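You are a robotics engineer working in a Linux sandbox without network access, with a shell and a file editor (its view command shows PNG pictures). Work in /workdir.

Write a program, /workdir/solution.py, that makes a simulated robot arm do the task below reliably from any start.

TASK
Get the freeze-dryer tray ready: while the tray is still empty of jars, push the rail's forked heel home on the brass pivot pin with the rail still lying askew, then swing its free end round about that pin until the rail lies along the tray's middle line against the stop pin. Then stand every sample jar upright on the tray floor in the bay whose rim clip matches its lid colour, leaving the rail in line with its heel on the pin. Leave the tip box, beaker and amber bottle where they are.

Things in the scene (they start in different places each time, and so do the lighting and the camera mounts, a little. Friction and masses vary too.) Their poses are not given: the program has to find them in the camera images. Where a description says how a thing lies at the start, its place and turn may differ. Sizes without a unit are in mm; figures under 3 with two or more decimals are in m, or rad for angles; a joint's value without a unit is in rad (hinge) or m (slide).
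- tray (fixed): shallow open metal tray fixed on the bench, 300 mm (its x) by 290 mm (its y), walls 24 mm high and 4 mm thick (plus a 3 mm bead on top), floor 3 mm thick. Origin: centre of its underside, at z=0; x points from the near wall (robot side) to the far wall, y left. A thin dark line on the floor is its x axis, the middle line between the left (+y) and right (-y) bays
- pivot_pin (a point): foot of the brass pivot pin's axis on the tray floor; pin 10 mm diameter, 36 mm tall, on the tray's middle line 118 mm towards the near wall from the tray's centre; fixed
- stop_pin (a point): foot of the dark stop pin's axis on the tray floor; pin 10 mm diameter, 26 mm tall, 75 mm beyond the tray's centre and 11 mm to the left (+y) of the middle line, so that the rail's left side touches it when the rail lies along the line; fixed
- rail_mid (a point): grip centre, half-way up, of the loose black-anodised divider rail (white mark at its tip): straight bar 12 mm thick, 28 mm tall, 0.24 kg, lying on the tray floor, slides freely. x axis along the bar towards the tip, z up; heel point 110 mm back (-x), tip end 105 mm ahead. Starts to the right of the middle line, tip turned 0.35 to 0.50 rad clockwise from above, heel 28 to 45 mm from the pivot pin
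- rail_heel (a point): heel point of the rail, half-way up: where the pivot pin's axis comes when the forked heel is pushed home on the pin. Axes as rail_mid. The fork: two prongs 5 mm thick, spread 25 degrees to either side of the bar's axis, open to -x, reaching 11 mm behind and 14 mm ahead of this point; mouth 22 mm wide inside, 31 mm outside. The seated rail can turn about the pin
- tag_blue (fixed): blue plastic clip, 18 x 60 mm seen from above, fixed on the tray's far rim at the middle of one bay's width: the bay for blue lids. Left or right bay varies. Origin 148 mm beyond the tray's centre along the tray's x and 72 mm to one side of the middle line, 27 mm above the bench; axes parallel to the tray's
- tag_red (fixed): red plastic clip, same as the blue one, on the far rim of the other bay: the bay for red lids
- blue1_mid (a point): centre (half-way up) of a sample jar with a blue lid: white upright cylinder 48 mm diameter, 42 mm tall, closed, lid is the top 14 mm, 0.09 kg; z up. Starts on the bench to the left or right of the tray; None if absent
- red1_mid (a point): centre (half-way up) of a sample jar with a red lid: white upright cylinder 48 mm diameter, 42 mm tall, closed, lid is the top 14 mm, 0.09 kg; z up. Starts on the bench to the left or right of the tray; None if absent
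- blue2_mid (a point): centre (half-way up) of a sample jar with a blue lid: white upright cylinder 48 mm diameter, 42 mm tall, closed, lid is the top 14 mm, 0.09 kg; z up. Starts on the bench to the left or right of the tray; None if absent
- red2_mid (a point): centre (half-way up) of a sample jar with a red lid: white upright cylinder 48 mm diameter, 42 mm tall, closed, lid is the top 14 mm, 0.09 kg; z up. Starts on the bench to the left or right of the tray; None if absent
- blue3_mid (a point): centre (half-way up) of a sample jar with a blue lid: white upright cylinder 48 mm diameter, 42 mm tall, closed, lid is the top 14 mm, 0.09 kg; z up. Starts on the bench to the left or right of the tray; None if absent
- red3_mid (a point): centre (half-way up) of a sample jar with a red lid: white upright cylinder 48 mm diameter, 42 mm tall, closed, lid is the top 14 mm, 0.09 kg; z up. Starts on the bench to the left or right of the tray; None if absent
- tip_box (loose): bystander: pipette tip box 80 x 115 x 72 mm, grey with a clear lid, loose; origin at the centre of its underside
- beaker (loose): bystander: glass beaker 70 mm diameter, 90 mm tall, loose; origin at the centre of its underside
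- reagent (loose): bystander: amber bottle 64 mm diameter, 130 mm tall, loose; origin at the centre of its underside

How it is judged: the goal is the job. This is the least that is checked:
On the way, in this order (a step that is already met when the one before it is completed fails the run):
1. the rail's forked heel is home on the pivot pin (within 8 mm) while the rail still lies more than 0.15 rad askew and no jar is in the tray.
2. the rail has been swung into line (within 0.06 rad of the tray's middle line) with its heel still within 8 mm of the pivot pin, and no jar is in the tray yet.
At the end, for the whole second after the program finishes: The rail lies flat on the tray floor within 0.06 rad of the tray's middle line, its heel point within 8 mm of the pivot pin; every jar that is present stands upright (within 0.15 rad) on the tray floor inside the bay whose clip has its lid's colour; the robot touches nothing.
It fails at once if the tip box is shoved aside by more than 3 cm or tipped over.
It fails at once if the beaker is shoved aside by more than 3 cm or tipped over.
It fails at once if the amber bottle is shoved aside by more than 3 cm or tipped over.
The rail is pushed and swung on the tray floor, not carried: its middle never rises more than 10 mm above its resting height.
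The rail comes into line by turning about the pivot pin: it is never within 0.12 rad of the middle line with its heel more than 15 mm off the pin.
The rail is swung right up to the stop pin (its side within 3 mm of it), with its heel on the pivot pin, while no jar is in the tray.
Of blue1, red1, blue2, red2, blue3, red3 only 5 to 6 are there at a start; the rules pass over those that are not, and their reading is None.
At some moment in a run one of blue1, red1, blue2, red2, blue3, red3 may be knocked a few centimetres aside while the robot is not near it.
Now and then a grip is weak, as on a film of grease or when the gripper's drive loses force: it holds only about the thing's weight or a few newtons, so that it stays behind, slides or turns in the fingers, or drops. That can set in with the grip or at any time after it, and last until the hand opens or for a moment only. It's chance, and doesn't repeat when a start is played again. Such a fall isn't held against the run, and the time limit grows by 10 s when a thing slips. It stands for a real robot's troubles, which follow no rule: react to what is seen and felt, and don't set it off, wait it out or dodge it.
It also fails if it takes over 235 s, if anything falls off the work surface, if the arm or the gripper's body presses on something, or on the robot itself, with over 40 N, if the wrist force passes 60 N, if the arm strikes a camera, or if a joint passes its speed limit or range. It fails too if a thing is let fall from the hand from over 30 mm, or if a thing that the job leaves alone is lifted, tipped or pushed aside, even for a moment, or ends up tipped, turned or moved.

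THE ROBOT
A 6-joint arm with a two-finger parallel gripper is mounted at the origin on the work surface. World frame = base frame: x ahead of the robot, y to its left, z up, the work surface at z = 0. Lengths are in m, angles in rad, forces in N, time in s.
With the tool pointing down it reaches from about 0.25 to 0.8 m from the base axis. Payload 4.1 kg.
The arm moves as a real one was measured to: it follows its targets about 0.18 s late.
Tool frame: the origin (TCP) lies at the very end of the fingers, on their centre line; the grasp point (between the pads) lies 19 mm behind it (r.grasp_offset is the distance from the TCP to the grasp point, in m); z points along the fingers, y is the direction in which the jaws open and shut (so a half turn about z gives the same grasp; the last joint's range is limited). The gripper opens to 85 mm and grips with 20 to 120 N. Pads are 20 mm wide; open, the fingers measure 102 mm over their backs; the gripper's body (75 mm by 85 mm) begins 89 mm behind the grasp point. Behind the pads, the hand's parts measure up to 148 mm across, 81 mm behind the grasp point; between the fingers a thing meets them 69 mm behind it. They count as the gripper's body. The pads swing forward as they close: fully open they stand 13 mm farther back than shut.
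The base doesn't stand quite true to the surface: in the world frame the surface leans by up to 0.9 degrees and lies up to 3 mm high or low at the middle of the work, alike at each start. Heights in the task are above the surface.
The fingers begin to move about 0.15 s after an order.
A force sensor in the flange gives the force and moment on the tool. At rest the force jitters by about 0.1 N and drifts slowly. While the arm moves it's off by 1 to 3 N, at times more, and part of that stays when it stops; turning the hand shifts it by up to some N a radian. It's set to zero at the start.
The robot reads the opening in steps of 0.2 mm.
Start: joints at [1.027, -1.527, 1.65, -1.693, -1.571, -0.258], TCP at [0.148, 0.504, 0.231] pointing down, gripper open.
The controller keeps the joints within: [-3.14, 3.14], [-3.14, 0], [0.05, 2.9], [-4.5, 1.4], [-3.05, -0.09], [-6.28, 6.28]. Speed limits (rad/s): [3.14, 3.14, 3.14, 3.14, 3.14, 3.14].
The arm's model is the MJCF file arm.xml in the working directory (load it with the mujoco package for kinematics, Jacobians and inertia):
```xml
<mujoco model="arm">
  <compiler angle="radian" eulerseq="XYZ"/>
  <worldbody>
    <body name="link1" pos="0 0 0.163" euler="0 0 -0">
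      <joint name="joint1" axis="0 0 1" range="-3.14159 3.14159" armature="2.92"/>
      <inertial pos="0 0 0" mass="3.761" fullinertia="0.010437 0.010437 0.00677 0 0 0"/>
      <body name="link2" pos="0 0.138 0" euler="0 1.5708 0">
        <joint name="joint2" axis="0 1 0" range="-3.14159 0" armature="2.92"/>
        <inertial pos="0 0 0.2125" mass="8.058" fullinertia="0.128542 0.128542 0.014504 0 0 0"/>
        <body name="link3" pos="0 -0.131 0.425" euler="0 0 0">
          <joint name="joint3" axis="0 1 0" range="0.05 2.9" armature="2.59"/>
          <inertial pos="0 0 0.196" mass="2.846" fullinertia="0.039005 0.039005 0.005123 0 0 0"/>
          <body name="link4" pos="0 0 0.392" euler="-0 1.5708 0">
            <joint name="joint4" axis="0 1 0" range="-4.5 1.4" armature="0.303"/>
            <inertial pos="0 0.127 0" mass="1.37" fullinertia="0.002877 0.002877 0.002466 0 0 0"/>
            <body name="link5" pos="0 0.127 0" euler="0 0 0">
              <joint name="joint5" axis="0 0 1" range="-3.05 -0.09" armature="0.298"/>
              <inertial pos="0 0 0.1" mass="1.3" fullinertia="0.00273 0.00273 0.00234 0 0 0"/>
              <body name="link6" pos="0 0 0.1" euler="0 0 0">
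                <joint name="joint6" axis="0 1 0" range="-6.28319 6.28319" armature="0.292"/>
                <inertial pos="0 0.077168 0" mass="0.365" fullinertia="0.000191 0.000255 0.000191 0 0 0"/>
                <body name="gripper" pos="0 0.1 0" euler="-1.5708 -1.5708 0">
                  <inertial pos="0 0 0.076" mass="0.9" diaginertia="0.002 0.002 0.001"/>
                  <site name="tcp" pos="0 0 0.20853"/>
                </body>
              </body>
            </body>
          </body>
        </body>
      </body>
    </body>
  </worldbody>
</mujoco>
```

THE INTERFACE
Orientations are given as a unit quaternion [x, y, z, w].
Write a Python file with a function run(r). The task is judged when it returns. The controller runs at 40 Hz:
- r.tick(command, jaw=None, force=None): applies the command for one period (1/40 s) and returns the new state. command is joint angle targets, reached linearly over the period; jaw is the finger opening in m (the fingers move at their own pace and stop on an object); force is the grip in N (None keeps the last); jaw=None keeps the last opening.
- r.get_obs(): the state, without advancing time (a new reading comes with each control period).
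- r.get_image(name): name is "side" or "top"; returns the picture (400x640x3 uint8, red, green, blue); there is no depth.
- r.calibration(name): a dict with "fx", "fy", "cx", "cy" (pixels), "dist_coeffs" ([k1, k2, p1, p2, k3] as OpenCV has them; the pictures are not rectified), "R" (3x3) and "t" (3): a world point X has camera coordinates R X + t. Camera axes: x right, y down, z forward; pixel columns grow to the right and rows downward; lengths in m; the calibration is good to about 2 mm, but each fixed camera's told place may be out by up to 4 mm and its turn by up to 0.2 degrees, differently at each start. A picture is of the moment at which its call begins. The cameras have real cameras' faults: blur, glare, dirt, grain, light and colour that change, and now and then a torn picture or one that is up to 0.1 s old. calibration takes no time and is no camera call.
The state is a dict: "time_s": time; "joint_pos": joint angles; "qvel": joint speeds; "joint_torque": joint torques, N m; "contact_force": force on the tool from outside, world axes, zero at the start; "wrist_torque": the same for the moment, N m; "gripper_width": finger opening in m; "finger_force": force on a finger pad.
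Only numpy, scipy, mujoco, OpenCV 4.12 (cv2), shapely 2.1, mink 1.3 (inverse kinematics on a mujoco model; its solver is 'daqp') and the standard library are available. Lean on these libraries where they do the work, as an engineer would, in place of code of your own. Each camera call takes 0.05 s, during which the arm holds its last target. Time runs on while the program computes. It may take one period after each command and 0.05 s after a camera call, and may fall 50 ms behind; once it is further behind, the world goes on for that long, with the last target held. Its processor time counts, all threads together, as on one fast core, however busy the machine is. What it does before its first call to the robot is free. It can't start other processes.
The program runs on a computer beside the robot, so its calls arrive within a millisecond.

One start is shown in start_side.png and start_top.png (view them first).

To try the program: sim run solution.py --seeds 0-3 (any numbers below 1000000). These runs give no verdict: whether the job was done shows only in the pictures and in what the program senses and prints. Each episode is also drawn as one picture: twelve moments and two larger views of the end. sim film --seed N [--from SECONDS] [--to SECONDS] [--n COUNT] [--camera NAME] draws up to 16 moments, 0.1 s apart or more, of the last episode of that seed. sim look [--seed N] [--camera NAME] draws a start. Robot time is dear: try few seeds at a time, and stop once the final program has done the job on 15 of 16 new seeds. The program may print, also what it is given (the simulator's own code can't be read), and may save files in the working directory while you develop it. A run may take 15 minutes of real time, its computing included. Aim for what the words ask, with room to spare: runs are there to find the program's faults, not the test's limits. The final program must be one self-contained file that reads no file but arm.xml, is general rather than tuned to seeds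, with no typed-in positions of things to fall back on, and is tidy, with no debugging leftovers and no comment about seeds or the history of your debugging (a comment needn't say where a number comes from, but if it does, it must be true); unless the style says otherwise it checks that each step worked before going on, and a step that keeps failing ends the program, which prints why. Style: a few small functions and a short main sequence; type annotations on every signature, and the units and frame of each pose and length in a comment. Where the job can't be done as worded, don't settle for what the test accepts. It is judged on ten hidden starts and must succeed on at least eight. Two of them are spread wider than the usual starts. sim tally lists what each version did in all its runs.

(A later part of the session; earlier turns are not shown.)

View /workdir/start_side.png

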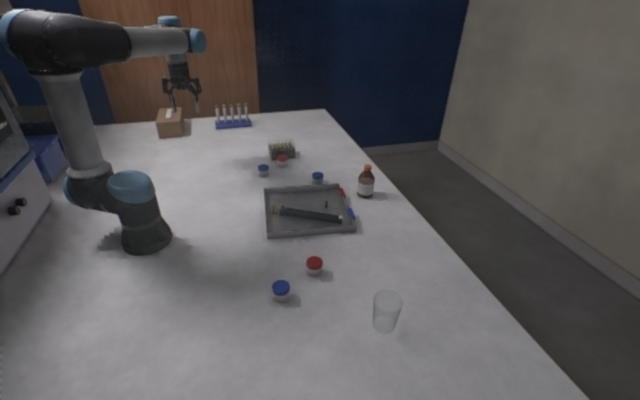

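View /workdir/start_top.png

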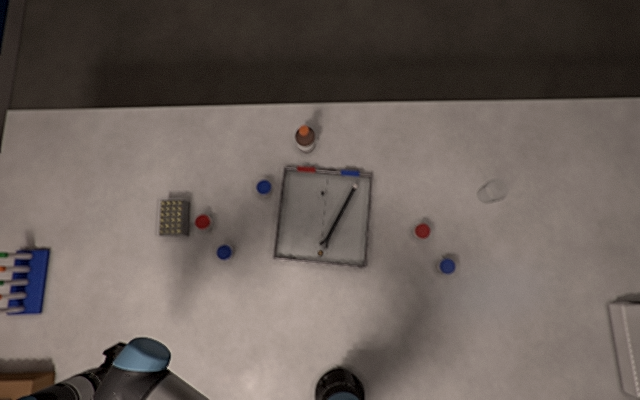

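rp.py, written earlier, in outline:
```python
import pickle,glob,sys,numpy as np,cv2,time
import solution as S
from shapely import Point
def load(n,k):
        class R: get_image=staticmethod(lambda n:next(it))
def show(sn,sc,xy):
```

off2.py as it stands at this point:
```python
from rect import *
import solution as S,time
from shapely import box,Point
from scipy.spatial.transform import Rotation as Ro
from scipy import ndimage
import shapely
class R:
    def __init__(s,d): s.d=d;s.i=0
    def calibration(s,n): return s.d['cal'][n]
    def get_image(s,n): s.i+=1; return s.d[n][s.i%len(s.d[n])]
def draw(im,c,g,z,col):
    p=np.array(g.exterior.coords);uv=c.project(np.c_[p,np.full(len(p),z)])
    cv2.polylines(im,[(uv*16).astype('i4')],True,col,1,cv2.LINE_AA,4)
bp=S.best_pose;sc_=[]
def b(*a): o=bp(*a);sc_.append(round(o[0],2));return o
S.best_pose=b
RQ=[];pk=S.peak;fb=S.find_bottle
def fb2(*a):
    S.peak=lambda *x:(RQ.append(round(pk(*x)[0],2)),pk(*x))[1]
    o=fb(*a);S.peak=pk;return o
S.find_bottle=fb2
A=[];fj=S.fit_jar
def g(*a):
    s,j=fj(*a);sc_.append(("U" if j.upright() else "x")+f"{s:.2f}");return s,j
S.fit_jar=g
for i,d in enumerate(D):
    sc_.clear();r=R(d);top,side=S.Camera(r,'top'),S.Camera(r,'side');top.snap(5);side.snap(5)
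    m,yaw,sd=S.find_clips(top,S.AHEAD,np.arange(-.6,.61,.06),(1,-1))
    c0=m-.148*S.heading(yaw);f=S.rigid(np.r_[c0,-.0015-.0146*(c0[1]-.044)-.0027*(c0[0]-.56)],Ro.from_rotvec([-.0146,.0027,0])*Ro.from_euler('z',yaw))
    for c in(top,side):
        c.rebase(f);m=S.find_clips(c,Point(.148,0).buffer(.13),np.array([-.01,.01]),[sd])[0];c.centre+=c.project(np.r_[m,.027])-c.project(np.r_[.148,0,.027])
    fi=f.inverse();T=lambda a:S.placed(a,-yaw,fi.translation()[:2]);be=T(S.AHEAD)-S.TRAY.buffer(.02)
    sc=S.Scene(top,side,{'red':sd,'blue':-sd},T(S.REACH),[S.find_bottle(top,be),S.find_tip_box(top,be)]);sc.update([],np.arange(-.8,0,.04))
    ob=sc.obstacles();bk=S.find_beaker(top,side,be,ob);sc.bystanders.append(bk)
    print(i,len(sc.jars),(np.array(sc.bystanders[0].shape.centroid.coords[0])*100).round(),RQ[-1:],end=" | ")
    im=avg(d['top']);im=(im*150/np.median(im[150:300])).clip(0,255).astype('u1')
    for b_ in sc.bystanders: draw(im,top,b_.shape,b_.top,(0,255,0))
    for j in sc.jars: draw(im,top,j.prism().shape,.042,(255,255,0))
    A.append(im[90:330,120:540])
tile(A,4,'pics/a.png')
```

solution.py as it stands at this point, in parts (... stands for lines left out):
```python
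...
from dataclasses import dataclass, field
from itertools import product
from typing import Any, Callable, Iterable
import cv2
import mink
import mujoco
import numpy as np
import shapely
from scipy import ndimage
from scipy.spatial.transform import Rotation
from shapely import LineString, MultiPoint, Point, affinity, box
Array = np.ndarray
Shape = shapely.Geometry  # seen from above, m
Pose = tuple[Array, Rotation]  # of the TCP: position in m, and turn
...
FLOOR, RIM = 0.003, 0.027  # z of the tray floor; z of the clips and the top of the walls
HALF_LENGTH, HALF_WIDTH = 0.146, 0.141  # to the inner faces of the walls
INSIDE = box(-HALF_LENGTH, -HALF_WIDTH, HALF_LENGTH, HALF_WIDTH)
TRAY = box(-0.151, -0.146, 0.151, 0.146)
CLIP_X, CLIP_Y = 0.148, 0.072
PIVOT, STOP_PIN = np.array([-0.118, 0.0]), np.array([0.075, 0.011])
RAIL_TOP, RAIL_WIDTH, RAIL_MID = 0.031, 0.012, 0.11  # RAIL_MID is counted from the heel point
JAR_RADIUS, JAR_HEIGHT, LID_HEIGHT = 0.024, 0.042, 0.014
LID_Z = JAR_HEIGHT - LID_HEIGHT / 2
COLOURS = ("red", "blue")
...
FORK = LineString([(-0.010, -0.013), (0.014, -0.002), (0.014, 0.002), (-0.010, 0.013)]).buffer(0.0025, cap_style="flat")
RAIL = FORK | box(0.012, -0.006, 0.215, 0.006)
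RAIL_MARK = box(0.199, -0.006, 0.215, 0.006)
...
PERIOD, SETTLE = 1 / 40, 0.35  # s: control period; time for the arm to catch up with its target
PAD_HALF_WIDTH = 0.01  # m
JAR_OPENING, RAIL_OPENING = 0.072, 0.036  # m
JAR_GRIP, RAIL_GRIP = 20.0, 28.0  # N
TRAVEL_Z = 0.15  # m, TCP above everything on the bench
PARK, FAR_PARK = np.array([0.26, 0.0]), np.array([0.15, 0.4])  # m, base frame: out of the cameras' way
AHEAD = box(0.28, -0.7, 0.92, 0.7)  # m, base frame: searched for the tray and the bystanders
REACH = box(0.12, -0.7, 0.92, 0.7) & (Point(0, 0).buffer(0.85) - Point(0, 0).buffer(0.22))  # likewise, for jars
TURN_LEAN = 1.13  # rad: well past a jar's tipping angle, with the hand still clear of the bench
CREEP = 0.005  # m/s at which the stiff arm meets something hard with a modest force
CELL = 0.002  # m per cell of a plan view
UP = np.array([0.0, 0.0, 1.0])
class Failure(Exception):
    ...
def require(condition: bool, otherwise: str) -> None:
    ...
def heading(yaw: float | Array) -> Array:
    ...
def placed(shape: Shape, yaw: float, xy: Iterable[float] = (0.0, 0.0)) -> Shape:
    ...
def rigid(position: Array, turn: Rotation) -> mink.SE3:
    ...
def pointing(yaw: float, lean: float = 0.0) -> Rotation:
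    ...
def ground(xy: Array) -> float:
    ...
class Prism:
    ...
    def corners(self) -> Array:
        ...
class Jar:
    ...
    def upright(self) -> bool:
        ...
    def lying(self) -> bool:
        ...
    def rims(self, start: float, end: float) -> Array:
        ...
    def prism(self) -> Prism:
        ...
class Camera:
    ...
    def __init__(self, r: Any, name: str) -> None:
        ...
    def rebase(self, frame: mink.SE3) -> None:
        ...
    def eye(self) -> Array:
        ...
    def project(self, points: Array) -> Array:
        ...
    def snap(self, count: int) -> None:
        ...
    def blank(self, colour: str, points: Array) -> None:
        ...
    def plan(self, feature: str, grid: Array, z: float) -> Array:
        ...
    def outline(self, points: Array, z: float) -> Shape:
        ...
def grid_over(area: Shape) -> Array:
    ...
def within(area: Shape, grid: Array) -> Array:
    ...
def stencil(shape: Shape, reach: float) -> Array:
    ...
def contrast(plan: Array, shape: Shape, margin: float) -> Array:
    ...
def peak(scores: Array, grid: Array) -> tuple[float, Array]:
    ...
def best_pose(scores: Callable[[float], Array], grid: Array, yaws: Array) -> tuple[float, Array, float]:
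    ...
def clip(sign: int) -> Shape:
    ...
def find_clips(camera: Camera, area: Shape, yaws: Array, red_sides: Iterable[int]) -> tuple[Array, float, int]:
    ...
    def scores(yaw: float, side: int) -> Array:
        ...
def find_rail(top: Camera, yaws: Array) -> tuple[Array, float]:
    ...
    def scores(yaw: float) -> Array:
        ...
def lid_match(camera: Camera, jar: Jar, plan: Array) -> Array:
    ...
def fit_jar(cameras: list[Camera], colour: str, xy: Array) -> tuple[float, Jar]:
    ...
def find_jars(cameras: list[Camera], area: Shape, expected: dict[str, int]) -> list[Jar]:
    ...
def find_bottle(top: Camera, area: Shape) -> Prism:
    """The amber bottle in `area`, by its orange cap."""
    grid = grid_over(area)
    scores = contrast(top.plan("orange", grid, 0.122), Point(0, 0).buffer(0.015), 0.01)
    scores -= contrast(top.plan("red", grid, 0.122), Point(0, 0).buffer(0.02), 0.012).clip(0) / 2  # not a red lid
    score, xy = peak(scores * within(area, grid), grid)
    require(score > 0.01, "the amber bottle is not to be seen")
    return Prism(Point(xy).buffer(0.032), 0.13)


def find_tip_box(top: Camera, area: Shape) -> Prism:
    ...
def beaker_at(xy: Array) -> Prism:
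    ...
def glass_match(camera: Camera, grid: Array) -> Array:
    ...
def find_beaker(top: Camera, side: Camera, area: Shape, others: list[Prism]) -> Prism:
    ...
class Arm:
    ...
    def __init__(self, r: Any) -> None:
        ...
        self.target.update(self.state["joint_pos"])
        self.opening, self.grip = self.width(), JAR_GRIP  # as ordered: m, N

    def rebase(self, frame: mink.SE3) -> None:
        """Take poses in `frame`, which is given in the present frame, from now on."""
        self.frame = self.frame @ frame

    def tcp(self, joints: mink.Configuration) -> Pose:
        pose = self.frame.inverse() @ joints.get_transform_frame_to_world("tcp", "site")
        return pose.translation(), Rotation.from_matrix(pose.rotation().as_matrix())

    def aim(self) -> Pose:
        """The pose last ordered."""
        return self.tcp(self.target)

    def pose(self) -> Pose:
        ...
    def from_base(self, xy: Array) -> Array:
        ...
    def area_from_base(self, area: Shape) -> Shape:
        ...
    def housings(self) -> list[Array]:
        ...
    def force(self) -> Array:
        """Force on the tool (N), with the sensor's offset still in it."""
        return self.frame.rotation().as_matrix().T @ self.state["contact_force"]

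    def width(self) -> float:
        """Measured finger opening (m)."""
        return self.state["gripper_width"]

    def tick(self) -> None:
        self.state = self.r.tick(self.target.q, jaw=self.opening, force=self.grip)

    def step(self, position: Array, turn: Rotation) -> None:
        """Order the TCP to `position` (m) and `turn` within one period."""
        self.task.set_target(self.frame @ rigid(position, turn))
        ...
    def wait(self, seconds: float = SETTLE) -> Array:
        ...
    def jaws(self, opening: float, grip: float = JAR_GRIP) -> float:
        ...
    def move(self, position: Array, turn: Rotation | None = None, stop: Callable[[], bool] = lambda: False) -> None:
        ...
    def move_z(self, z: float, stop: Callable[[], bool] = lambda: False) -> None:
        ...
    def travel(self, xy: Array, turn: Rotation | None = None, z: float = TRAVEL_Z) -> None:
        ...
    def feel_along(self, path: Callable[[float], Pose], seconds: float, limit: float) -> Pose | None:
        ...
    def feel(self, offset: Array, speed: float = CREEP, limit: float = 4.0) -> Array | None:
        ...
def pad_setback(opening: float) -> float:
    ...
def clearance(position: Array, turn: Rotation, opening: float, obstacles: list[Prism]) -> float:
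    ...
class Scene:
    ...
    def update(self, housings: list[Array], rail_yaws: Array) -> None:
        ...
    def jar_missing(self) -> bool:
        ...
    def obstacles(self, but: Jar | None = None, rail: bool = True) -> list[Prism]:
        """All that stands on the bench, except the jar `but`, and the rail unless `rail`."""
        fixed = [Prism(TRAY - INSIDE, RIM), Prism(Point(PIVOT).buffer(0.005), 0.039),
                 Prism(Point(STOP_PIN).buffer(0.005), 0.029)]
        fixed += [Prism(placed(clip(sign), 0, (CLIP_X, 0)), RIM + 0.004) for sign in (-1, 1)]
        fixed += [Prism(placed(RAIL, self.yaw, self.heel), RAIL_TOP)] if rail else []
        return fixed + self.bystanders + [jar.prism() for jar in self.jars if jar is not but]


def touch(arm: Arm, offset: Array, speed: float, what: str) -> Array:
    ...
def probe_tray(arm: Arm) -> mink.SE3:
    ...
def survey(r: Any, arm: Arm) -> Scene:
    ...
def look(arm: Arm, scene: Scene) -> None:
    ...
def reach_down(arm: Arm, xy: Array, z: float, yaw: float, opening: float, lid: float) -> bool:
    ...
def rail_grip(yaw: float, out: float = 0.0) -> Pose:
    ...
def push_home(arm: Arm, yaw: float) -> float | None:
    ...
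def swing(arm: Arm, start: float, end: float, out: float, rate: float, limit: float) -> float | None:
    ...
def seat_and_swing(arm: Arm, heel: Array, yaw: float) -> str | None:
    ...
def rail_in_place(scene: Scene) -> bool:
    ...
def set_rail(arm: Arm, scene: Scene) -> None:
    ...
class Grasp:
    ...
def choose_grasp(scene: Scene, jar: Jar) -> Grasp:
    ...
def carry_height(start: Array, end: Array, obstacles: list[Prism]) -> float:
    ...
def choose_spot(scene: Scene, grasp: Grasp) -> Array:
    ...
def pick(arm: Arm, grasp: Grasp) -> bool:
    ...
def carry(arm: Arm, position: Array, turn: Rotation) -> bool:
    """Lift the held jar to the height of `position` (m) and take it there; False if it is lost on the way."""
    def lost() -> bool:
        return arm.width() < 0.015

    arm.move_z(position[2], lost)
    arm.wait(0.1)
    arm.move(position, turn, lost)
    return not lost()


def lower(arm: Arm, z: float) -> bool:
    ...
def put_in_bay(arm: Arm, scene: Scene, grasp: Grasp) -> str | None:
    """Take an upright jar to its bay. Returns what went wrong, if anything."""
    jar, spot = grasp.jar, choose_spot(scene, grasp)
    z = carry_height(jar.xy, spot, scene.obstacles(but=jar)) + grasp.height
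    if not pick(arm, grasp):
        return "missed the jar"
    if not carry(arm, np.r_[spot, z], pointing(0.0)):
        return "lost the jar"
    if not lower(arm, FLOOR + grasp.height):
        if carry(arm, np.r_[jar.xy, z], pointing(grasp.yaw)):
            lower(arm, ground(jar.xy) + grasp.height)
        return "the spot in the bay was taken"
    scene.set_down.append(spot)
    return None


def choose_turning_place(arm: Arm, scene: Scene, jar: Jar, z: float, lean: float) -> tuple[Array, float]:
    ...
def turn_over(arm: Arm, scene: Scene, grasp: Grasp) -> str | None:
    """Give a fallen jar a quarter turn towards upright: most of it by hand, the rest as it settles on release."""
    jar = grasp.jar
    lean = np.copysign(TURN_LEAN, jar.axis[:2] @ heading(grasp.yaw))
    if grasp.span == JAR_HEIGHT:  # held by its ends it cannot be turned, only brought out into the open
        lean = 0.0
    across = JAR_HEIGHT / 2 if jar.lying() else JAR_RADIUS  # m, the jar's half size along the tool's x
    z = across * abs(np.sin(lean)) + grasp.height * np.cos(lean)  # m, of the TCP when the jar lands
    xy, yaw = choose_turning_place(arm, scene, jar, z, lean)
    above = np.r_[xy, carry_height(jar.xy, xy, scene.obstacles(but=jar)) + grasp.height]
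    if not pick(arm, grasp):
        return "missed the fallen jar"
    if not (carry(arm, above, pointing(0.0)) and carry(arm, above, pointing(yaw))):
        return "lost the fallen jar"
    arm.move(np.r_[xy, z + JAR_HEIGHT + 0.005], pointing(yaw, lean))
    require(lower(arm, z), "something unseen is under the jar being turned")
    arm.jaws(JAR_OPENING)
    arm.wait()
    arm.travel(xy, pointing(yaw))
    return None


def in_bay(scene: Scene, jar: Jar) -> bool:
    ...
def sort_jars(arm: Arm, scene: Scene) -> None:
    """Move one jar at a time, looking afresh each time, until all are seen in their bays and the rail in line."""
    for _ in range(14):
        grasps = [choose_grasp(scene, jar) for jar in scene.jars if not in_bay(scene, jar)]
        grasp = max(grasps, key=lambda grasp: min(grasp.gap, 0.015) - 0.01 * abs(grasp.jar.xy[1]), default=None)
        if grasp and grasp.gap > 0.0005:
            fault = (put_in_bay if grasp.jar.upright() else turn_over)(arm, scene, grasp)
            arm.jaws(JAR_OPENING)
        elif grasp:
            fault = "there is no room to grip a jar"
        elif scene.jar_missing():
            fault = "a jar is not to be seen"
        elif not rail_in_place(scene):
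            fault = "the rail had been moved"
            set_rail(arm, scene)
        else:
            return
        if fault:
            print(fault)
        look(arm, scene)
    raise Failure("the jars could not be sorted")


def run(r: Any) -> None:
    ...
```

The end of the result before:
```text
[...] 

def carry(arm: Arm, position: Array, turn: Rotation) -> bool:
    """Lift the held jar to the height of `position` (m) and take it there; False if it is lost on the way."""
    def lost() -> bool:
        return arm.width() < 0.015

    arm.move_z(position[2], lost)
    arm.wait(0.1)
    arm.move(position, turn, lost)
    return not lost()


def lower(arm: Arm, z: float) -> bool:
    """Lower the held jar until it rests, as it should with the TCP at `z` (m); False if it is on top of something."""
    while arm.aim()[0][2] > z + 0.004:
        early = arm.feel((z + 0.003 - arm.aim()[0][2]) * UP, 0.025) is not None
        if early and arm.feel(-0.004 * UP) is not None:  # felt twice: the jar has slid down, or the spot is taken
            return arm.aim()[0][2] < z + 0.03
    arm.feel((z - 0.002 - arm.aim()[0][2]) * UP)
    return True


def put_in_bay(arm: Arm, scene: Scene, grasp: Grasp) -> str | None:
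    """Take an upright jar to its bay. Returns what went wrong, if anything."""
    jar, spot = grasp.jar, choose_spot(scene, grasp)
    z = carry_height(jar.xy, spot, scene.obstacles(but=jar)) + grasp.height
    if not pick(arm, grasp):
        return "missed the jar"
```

```bash
cd /workdir; python3 - <<'E'
s=open('solution.py').read()
def rep(a,b,n=1):
    global s
    assert s.count(a)==n,(a,s.count(a)); s=s.replace(a,b)
rep('''scores -= contrast(top.plan("red", grid, 0.122), Point(0, 0).buffer(0.02), 0.012).clip(0) / 2  # not a red lid''','''scores -= (contrast(top.plan("red", grid, 0.122), Point(0, 0).buffer(0.02), 0.012) - 0.2).clip(0)  # no red lids''')
rep('''    def tick(self)''','''    def empty(self) -> bool:
        """Whether the fingers have closed with no jar between them."""
        return self.width() < 0.015

    def tick(self)''')
rep('''    def lost() -> bool:
        return arm.width() < 0.015

    arm.move_z(position[2], lost)''','''    arm.move_z(position[2], arm.empty)''')
rep("arm.move(position, turn, lost)\n    return not lost()","arm.move(position, turn, arm.empty)\n    return not arm.empty()")
rep('require(lower(arm, z), ','require(lower(arm, z) or arm.empty(), ')
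rep('''    if not lower(arm, FLOOR + grasp.height):
''','''    rests = lower(arm, FLOOR + grasp.height)
    if arm.empty():
        return "lost the jar over its spot"
    if not rests:
''')
rep('''    for _ in range(14):
''','''    idle = 0  # looks after which there was no jar to be picked up, though the job was not done
    for _ in range(14):
''')
rep('''        elif grasp:
            fault = "there is no room to grip a jar"
        elif scene.jar_missing():
            fault = "a jar is not to be seen"
''','''        elif grasp or scene.jar_missing():
            fault = "there is no room to grip a jar" if grasp else "a jar is not to be seen"
            idle += 1
            require(idle < 3, fault)
''')
rep("except the jar `but`, and the rail unless `rail`.","but for the jar `but`; the rail only if `rail`.")
rep("    def tcp(self, joints: mink.Configuration) -> Pose:\n","    def tcp(self, joints: mink.Configuration) -> Pose:\n        \"\"\"The pose that `joints` give.\"\"\"\n")
open('solution.py','w').write(s)
E
python3 off2.py; echo; cat > t5.py <<'E'
from rp import *
o=[]
for n in('007','010'):
    sc,sn=load(n,1)
    for c in(sc.top,sc.side):
        c.maps['blue'][:]=1
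        for h in sn['hous']: c.blank('blue',h)
        im=(sn['pic'][c.name][0]*(0.9+.6*c.maps['blue'][...,None])).clip(0,255).astype('u1');im[c.maps['blue']==0,1]//=2
        o.append(im)
cv2.imwrite('pics/a.png',np.vstack([np.hstack(o[:2]),np.hstack(o[2:])])[...,::-1])
E
python3 t5.py; sed -n '/^def put_in_bay/,$p' solution.py
```

View /workdir/pics/a.png

```text
0 5 [23. -5.] [0.19] | 1 6 [24. -3.] [0.15] | 2 6 [25. -6.] [0.18] | 3 5 [25. -7.] [0.19] | 4 6 [24.  2.] [0.14] | 5 5 [24.  1.] [0.18] | 6 5 [23. 10.] [0.18] | 7 5 [29. -4.] [0.14] | 8 5 [25. -9.] [0.17] | 9 5 [21. -5.] [0.14] | 10 5 [27.  4.] [0.16] | 11 6 [23.  3.] [0.08] | 12 6 [22. 16.] [0.18] | 13 6 [24. 18.] [0.16] | 14 6 [27.  2.] [0.14] | 15 6 [26. -8.] [0.19] | 16 5 [24. 13.] [0.11] | 17 6 [23.  1.] [0.16] | 18 6 [ 28. -17.] [0.16] | 19 5 [ 27. -12.] [0.16] | 20 6 [27. -8.] [0.09] | 21 6 [28. -9.] [0.22] | 22 5 [ 32. -10.] [0.14] | 23 5 [ 27. -16.] [0.16] | 24 6 [22. -0.] [0.21] | 25 6 [ 28. -12.] [0.11] | 26 6 [27. 21.] [0.13] | 27 6 [23.  3.] [0.2] | 28 6 [25. 14.] [0.17] | 29 6 [25.  9.] [0.13] | 30 5 [22. -4.] [0.19] | 31 6 [27. -9.] [0.13] | 32 5 [26.  3.] [0.2] | 33 6 [27.  1.] [0.15] | 34 6 [28. -7.] [0.16] | 35 6 [ 24. -19.] [0.14] | 
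def put_in_bay(arm: Arm, scene: Scene, grasp: Grasp) -> str | None:
    """Take an upright jar to its bay. Returns what went wrong, if anything."""
    jar, spot = grasp.jar, choose_spot(scene, grasp)
    z = carry_height(jar.xy, spot, scene.obstacles(but=jar)) + grasp.height
    if not pick(arm, grasp):
        return "missed the jar"
    if not carry(arm, np.r_[spot, z], pointing(0.0)):
        return "lost the jar"
    rests = lower(arm, FLOOR + grasp.height)
    if arm.empty():
        return "lost the jar over its spot"
    if not rests:
        if carry(arm, np.r_[jar.xy, z], pointing(grasp.yaw)):
            lower(arm, ground(jar.xy) + grasp.height)
        return "the spot in the bay was taken"
    scene.set_down.append(spot)
    return None


def choose_turning_place(arm: Arm, scene: Scene, jar: Jar, z: float, lean: float) -> tuple[Array, float]:
    """A place (m) on the open bench, and a yaw (rad), at which the hand has room at height `z` (m) and `lean` (rad)."""
    obstacles, base = scene.obstacles(but=jar), arm.from_base(np.zeros(2))
    options = []
    for radius, bearing, sign in product((0.38, 0.45, 0.52, 0.59), (-1.1, -0.9, -0.7, 0.7, 0.9, 1.1), (-1, 1)):
        xy = arm.from_base(radius * heading(bearing))
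        yaw = np.arctan2(*(xy - base)[::-1]) + sign * np.pi / 2  # leaning across the arm keeps the wrist high
        wrist = xy - 0.3 * np.sin(lean) * heading(yaw)
        if scene.reach.buffer(0.07).contains(Point(wrist)) and not TRAY.contains(Point(xy)):
            gap = min(clearance(np.r_[xy, z - 0.012], pointing(yaw, lean), JAR_OPENING, obstacles),
                      *(Point(xy).distance(other.shape) - 0.05 for other in obstacles))
            options.append((min(gap, 0.02) - 0.01 * np.linalg.norm(xy - jar.xy), xy, yaw))
    merit, xy, yaw = max(options, key=lambda option: option[0])
    require(merit > 0, "there is no room to turn a fallen jar")
    return xy, yaw


def turn_over(arm: Arm, scene: Scene, grasp: Grasp) -> str | None:
    """Give a fallen jar a quarter turn towards upright: most of it by hand, the rest as it settles on release."""
    jar = grasp.jar
    lean = np.copysign(TURN_LEAN, jar.axis[:2] @ heading(grasp.yaw))
    if grasp.span == JAR_HEIGHT:  # held by its ends it cannot be turned, only brought out into the open
        lean = 0.0
    across = JAR_HEIGHT / 2 if jar.lying() else JAR_RADIUS  # m, the jar's half size along the tool's x
    z = across * abs(np.sin(lean)) + grasp.height * np.cos(lean)  # m, of the TCP when the jar lands
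    xy, yaw = choose_turning_place(arm, scene, jar, z, lean)
    above = np.r_[xy, carry_height(jar.xy, xy, scene.obstacles(but=jar)) + grasp.height]
    if not pick(arm, grasp):
        return "missed the fallen jar"
    if not (carry(arm, above, pointing(0.0)) and carry(arm, above, pointing(yaw))):
        return "lost the fallen jar"
    arm.move(np.r_[xy, z + JAR_HEIGHT + 0.005], pointing(yaw, lean))
    require(lower(arm, z) or arm.empty(), "something unseen is under the jar being turned")
    arm.jaws(JAR_OPENING)
    arm.wait()
    arm.travel(xy, pointing(yaw))
    return None


def in_bay(scene: Scene, jar: Jar) -> bool:
    """Whether `jar` stands in its bay: where one was set down, or too far from everything to be leaning on it."""
    if not (jar.upright() and INSIDE.contains(Point(jar.xy)) and jar.xy[1] * scene.bay[jar.colour] > 0):
        return False
    return (any(np.linalg.norm(jar.xy - spot) < 0.01 for spot in scene.set_down)
            or all(Point(jar.xy).distance(other.shape) > 0.045 for other in scene.obstacles(but=jar)))


def sort_jars(arm: Arm, scene: Scene) -> None:
    """Move one jar at a time, looking afresh each time, until all are seen in their bays and the rail in line."""
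    idle = 0  # looks after which there was no jar to be picked up, though the job was not done
    for _ in range(14):
        grasps = [choose_grasp(scene, jar) for jar in scene.jars if not in_bay(scene, jar)]
        grasp = max(grasps, key=lambda grasp: min(grasp.gap, 0.015) - 0.01 * abs(grasp.jar.xy[1]), default=None)
        if grasp and grasp.gap > 0.0005:
            fault = (put_in_bay if grasp.jar.upright() else turn_over)(arm, scene, grasp)
            arm.jaws(JAR_OPENING)
        elif grasp or scene.jar_missing():
            fault = "there is no room to grip a jar" if grasp else "a jar is not to be seen"
            idle += 1
            require(idle < 3, fault)
        elif not rail_in_place(scene):
            fault = "the rail had been moved"
            set_rail(arm, scene)
        else:
            return
        if fault:
            print(fault)
        look(arm, scene)
    raise Failure("the jars could not be sorted")


def run(r: Any) -> None:
    arm = Arm(r)
    try:
        scene = survey(r, arm)
        set_rail(arm, scene)
        sort_jars(arm, scene)
        print(f"done: the rail is in line and {len(scene.jars)} jars stand in their bays")
    except Failure as failure:
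        print(f"stopped: {failure}")
```

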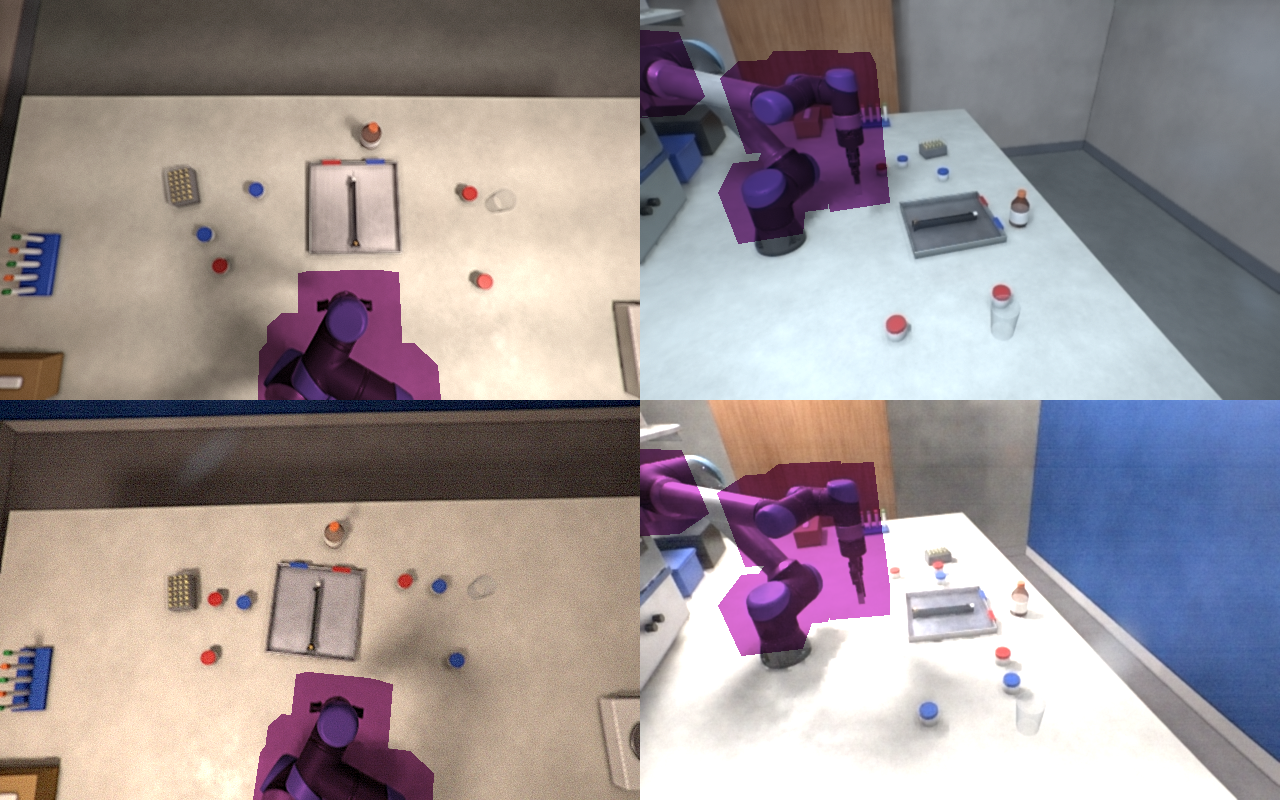

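```bash
cd /workdir; sim run solution.py --seeds 200-203; cat > ends.py <<'E'
import cv2,sys,glob,numpy as np,os
o=[]
for s in sys.argv[1:]:
    im=cv2.imread(max(glob.glob(f'pics/film_*_{s}.png'),key=os.path.getmtime))[675:]
    o.append(np.hstack([cv2.resize(im[100:340,110:500],None,fx=1.5,fy=1.5,interpolation=cv2.INTER_CUBIC),cv2.resize(im[130:370,850:1110],None,fx=1.5,fy=1.5,interpolation=cv2.INTER_CUBIC)]))
cv2.imwrite('pics/ends.png',np.vstack([np.hstack(o[i:i+2]) for i in range(0,len(o),2)]))
E
python3 ends.py 200 201 202 203
```

View /workdir/pics/ends.png

```text
seed 200: ran (134.27 s, 7.77 s of it while the program computed)
  peaks (forces smoothed over 0.04 s; joint_speed as a share of its limit): {'wrist_N': 24.8, 'joint_speed': 0.55}
  printed:
    done: the rail is in line and 6 jars stand in their bays
seed 201: ran (131.36 s, 7.71 s of it while the program computed)
  peaks (forces smoothed over 0.04 s; joint_speed as a share of its limit): {'wrist_N': 11.15, 'joint_speed': 0.52}
  printed:
    done: the rail is in line and 6 jars stand in their bays
seed 202: ran (129.69 s, 7.72 s of it while the program computed)
  peaks (forces smoothed over 0.04 s; joint_speed as a share of its limit): {'wrist_N': 13.59, 'joint_speed': 0.52}
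  printed:
    done: the rail is in line and 6 jars stand in their bays
seed 203: ran (117.06 s, 7.08 s of it while the program computed)
  peaks (forces smoothed over 0.04 s; joint_speed as a share of its limit): {'wrist_N': 15.1, 'joint_speed': 0.39}
  printed:
    done: the rail is in line and 5 jars stand in their bays
seed 200 drawn, picture: /workdir/pics/film_54_200.png
seed 201 drawn, picture: /workdir/pics/film_54_201.png
seed 202 drawn, picture: /workdir/pics/film_54_202.png
seed 203 drawn, picture: /workdir/pics/film_54_203.png
4 run
```

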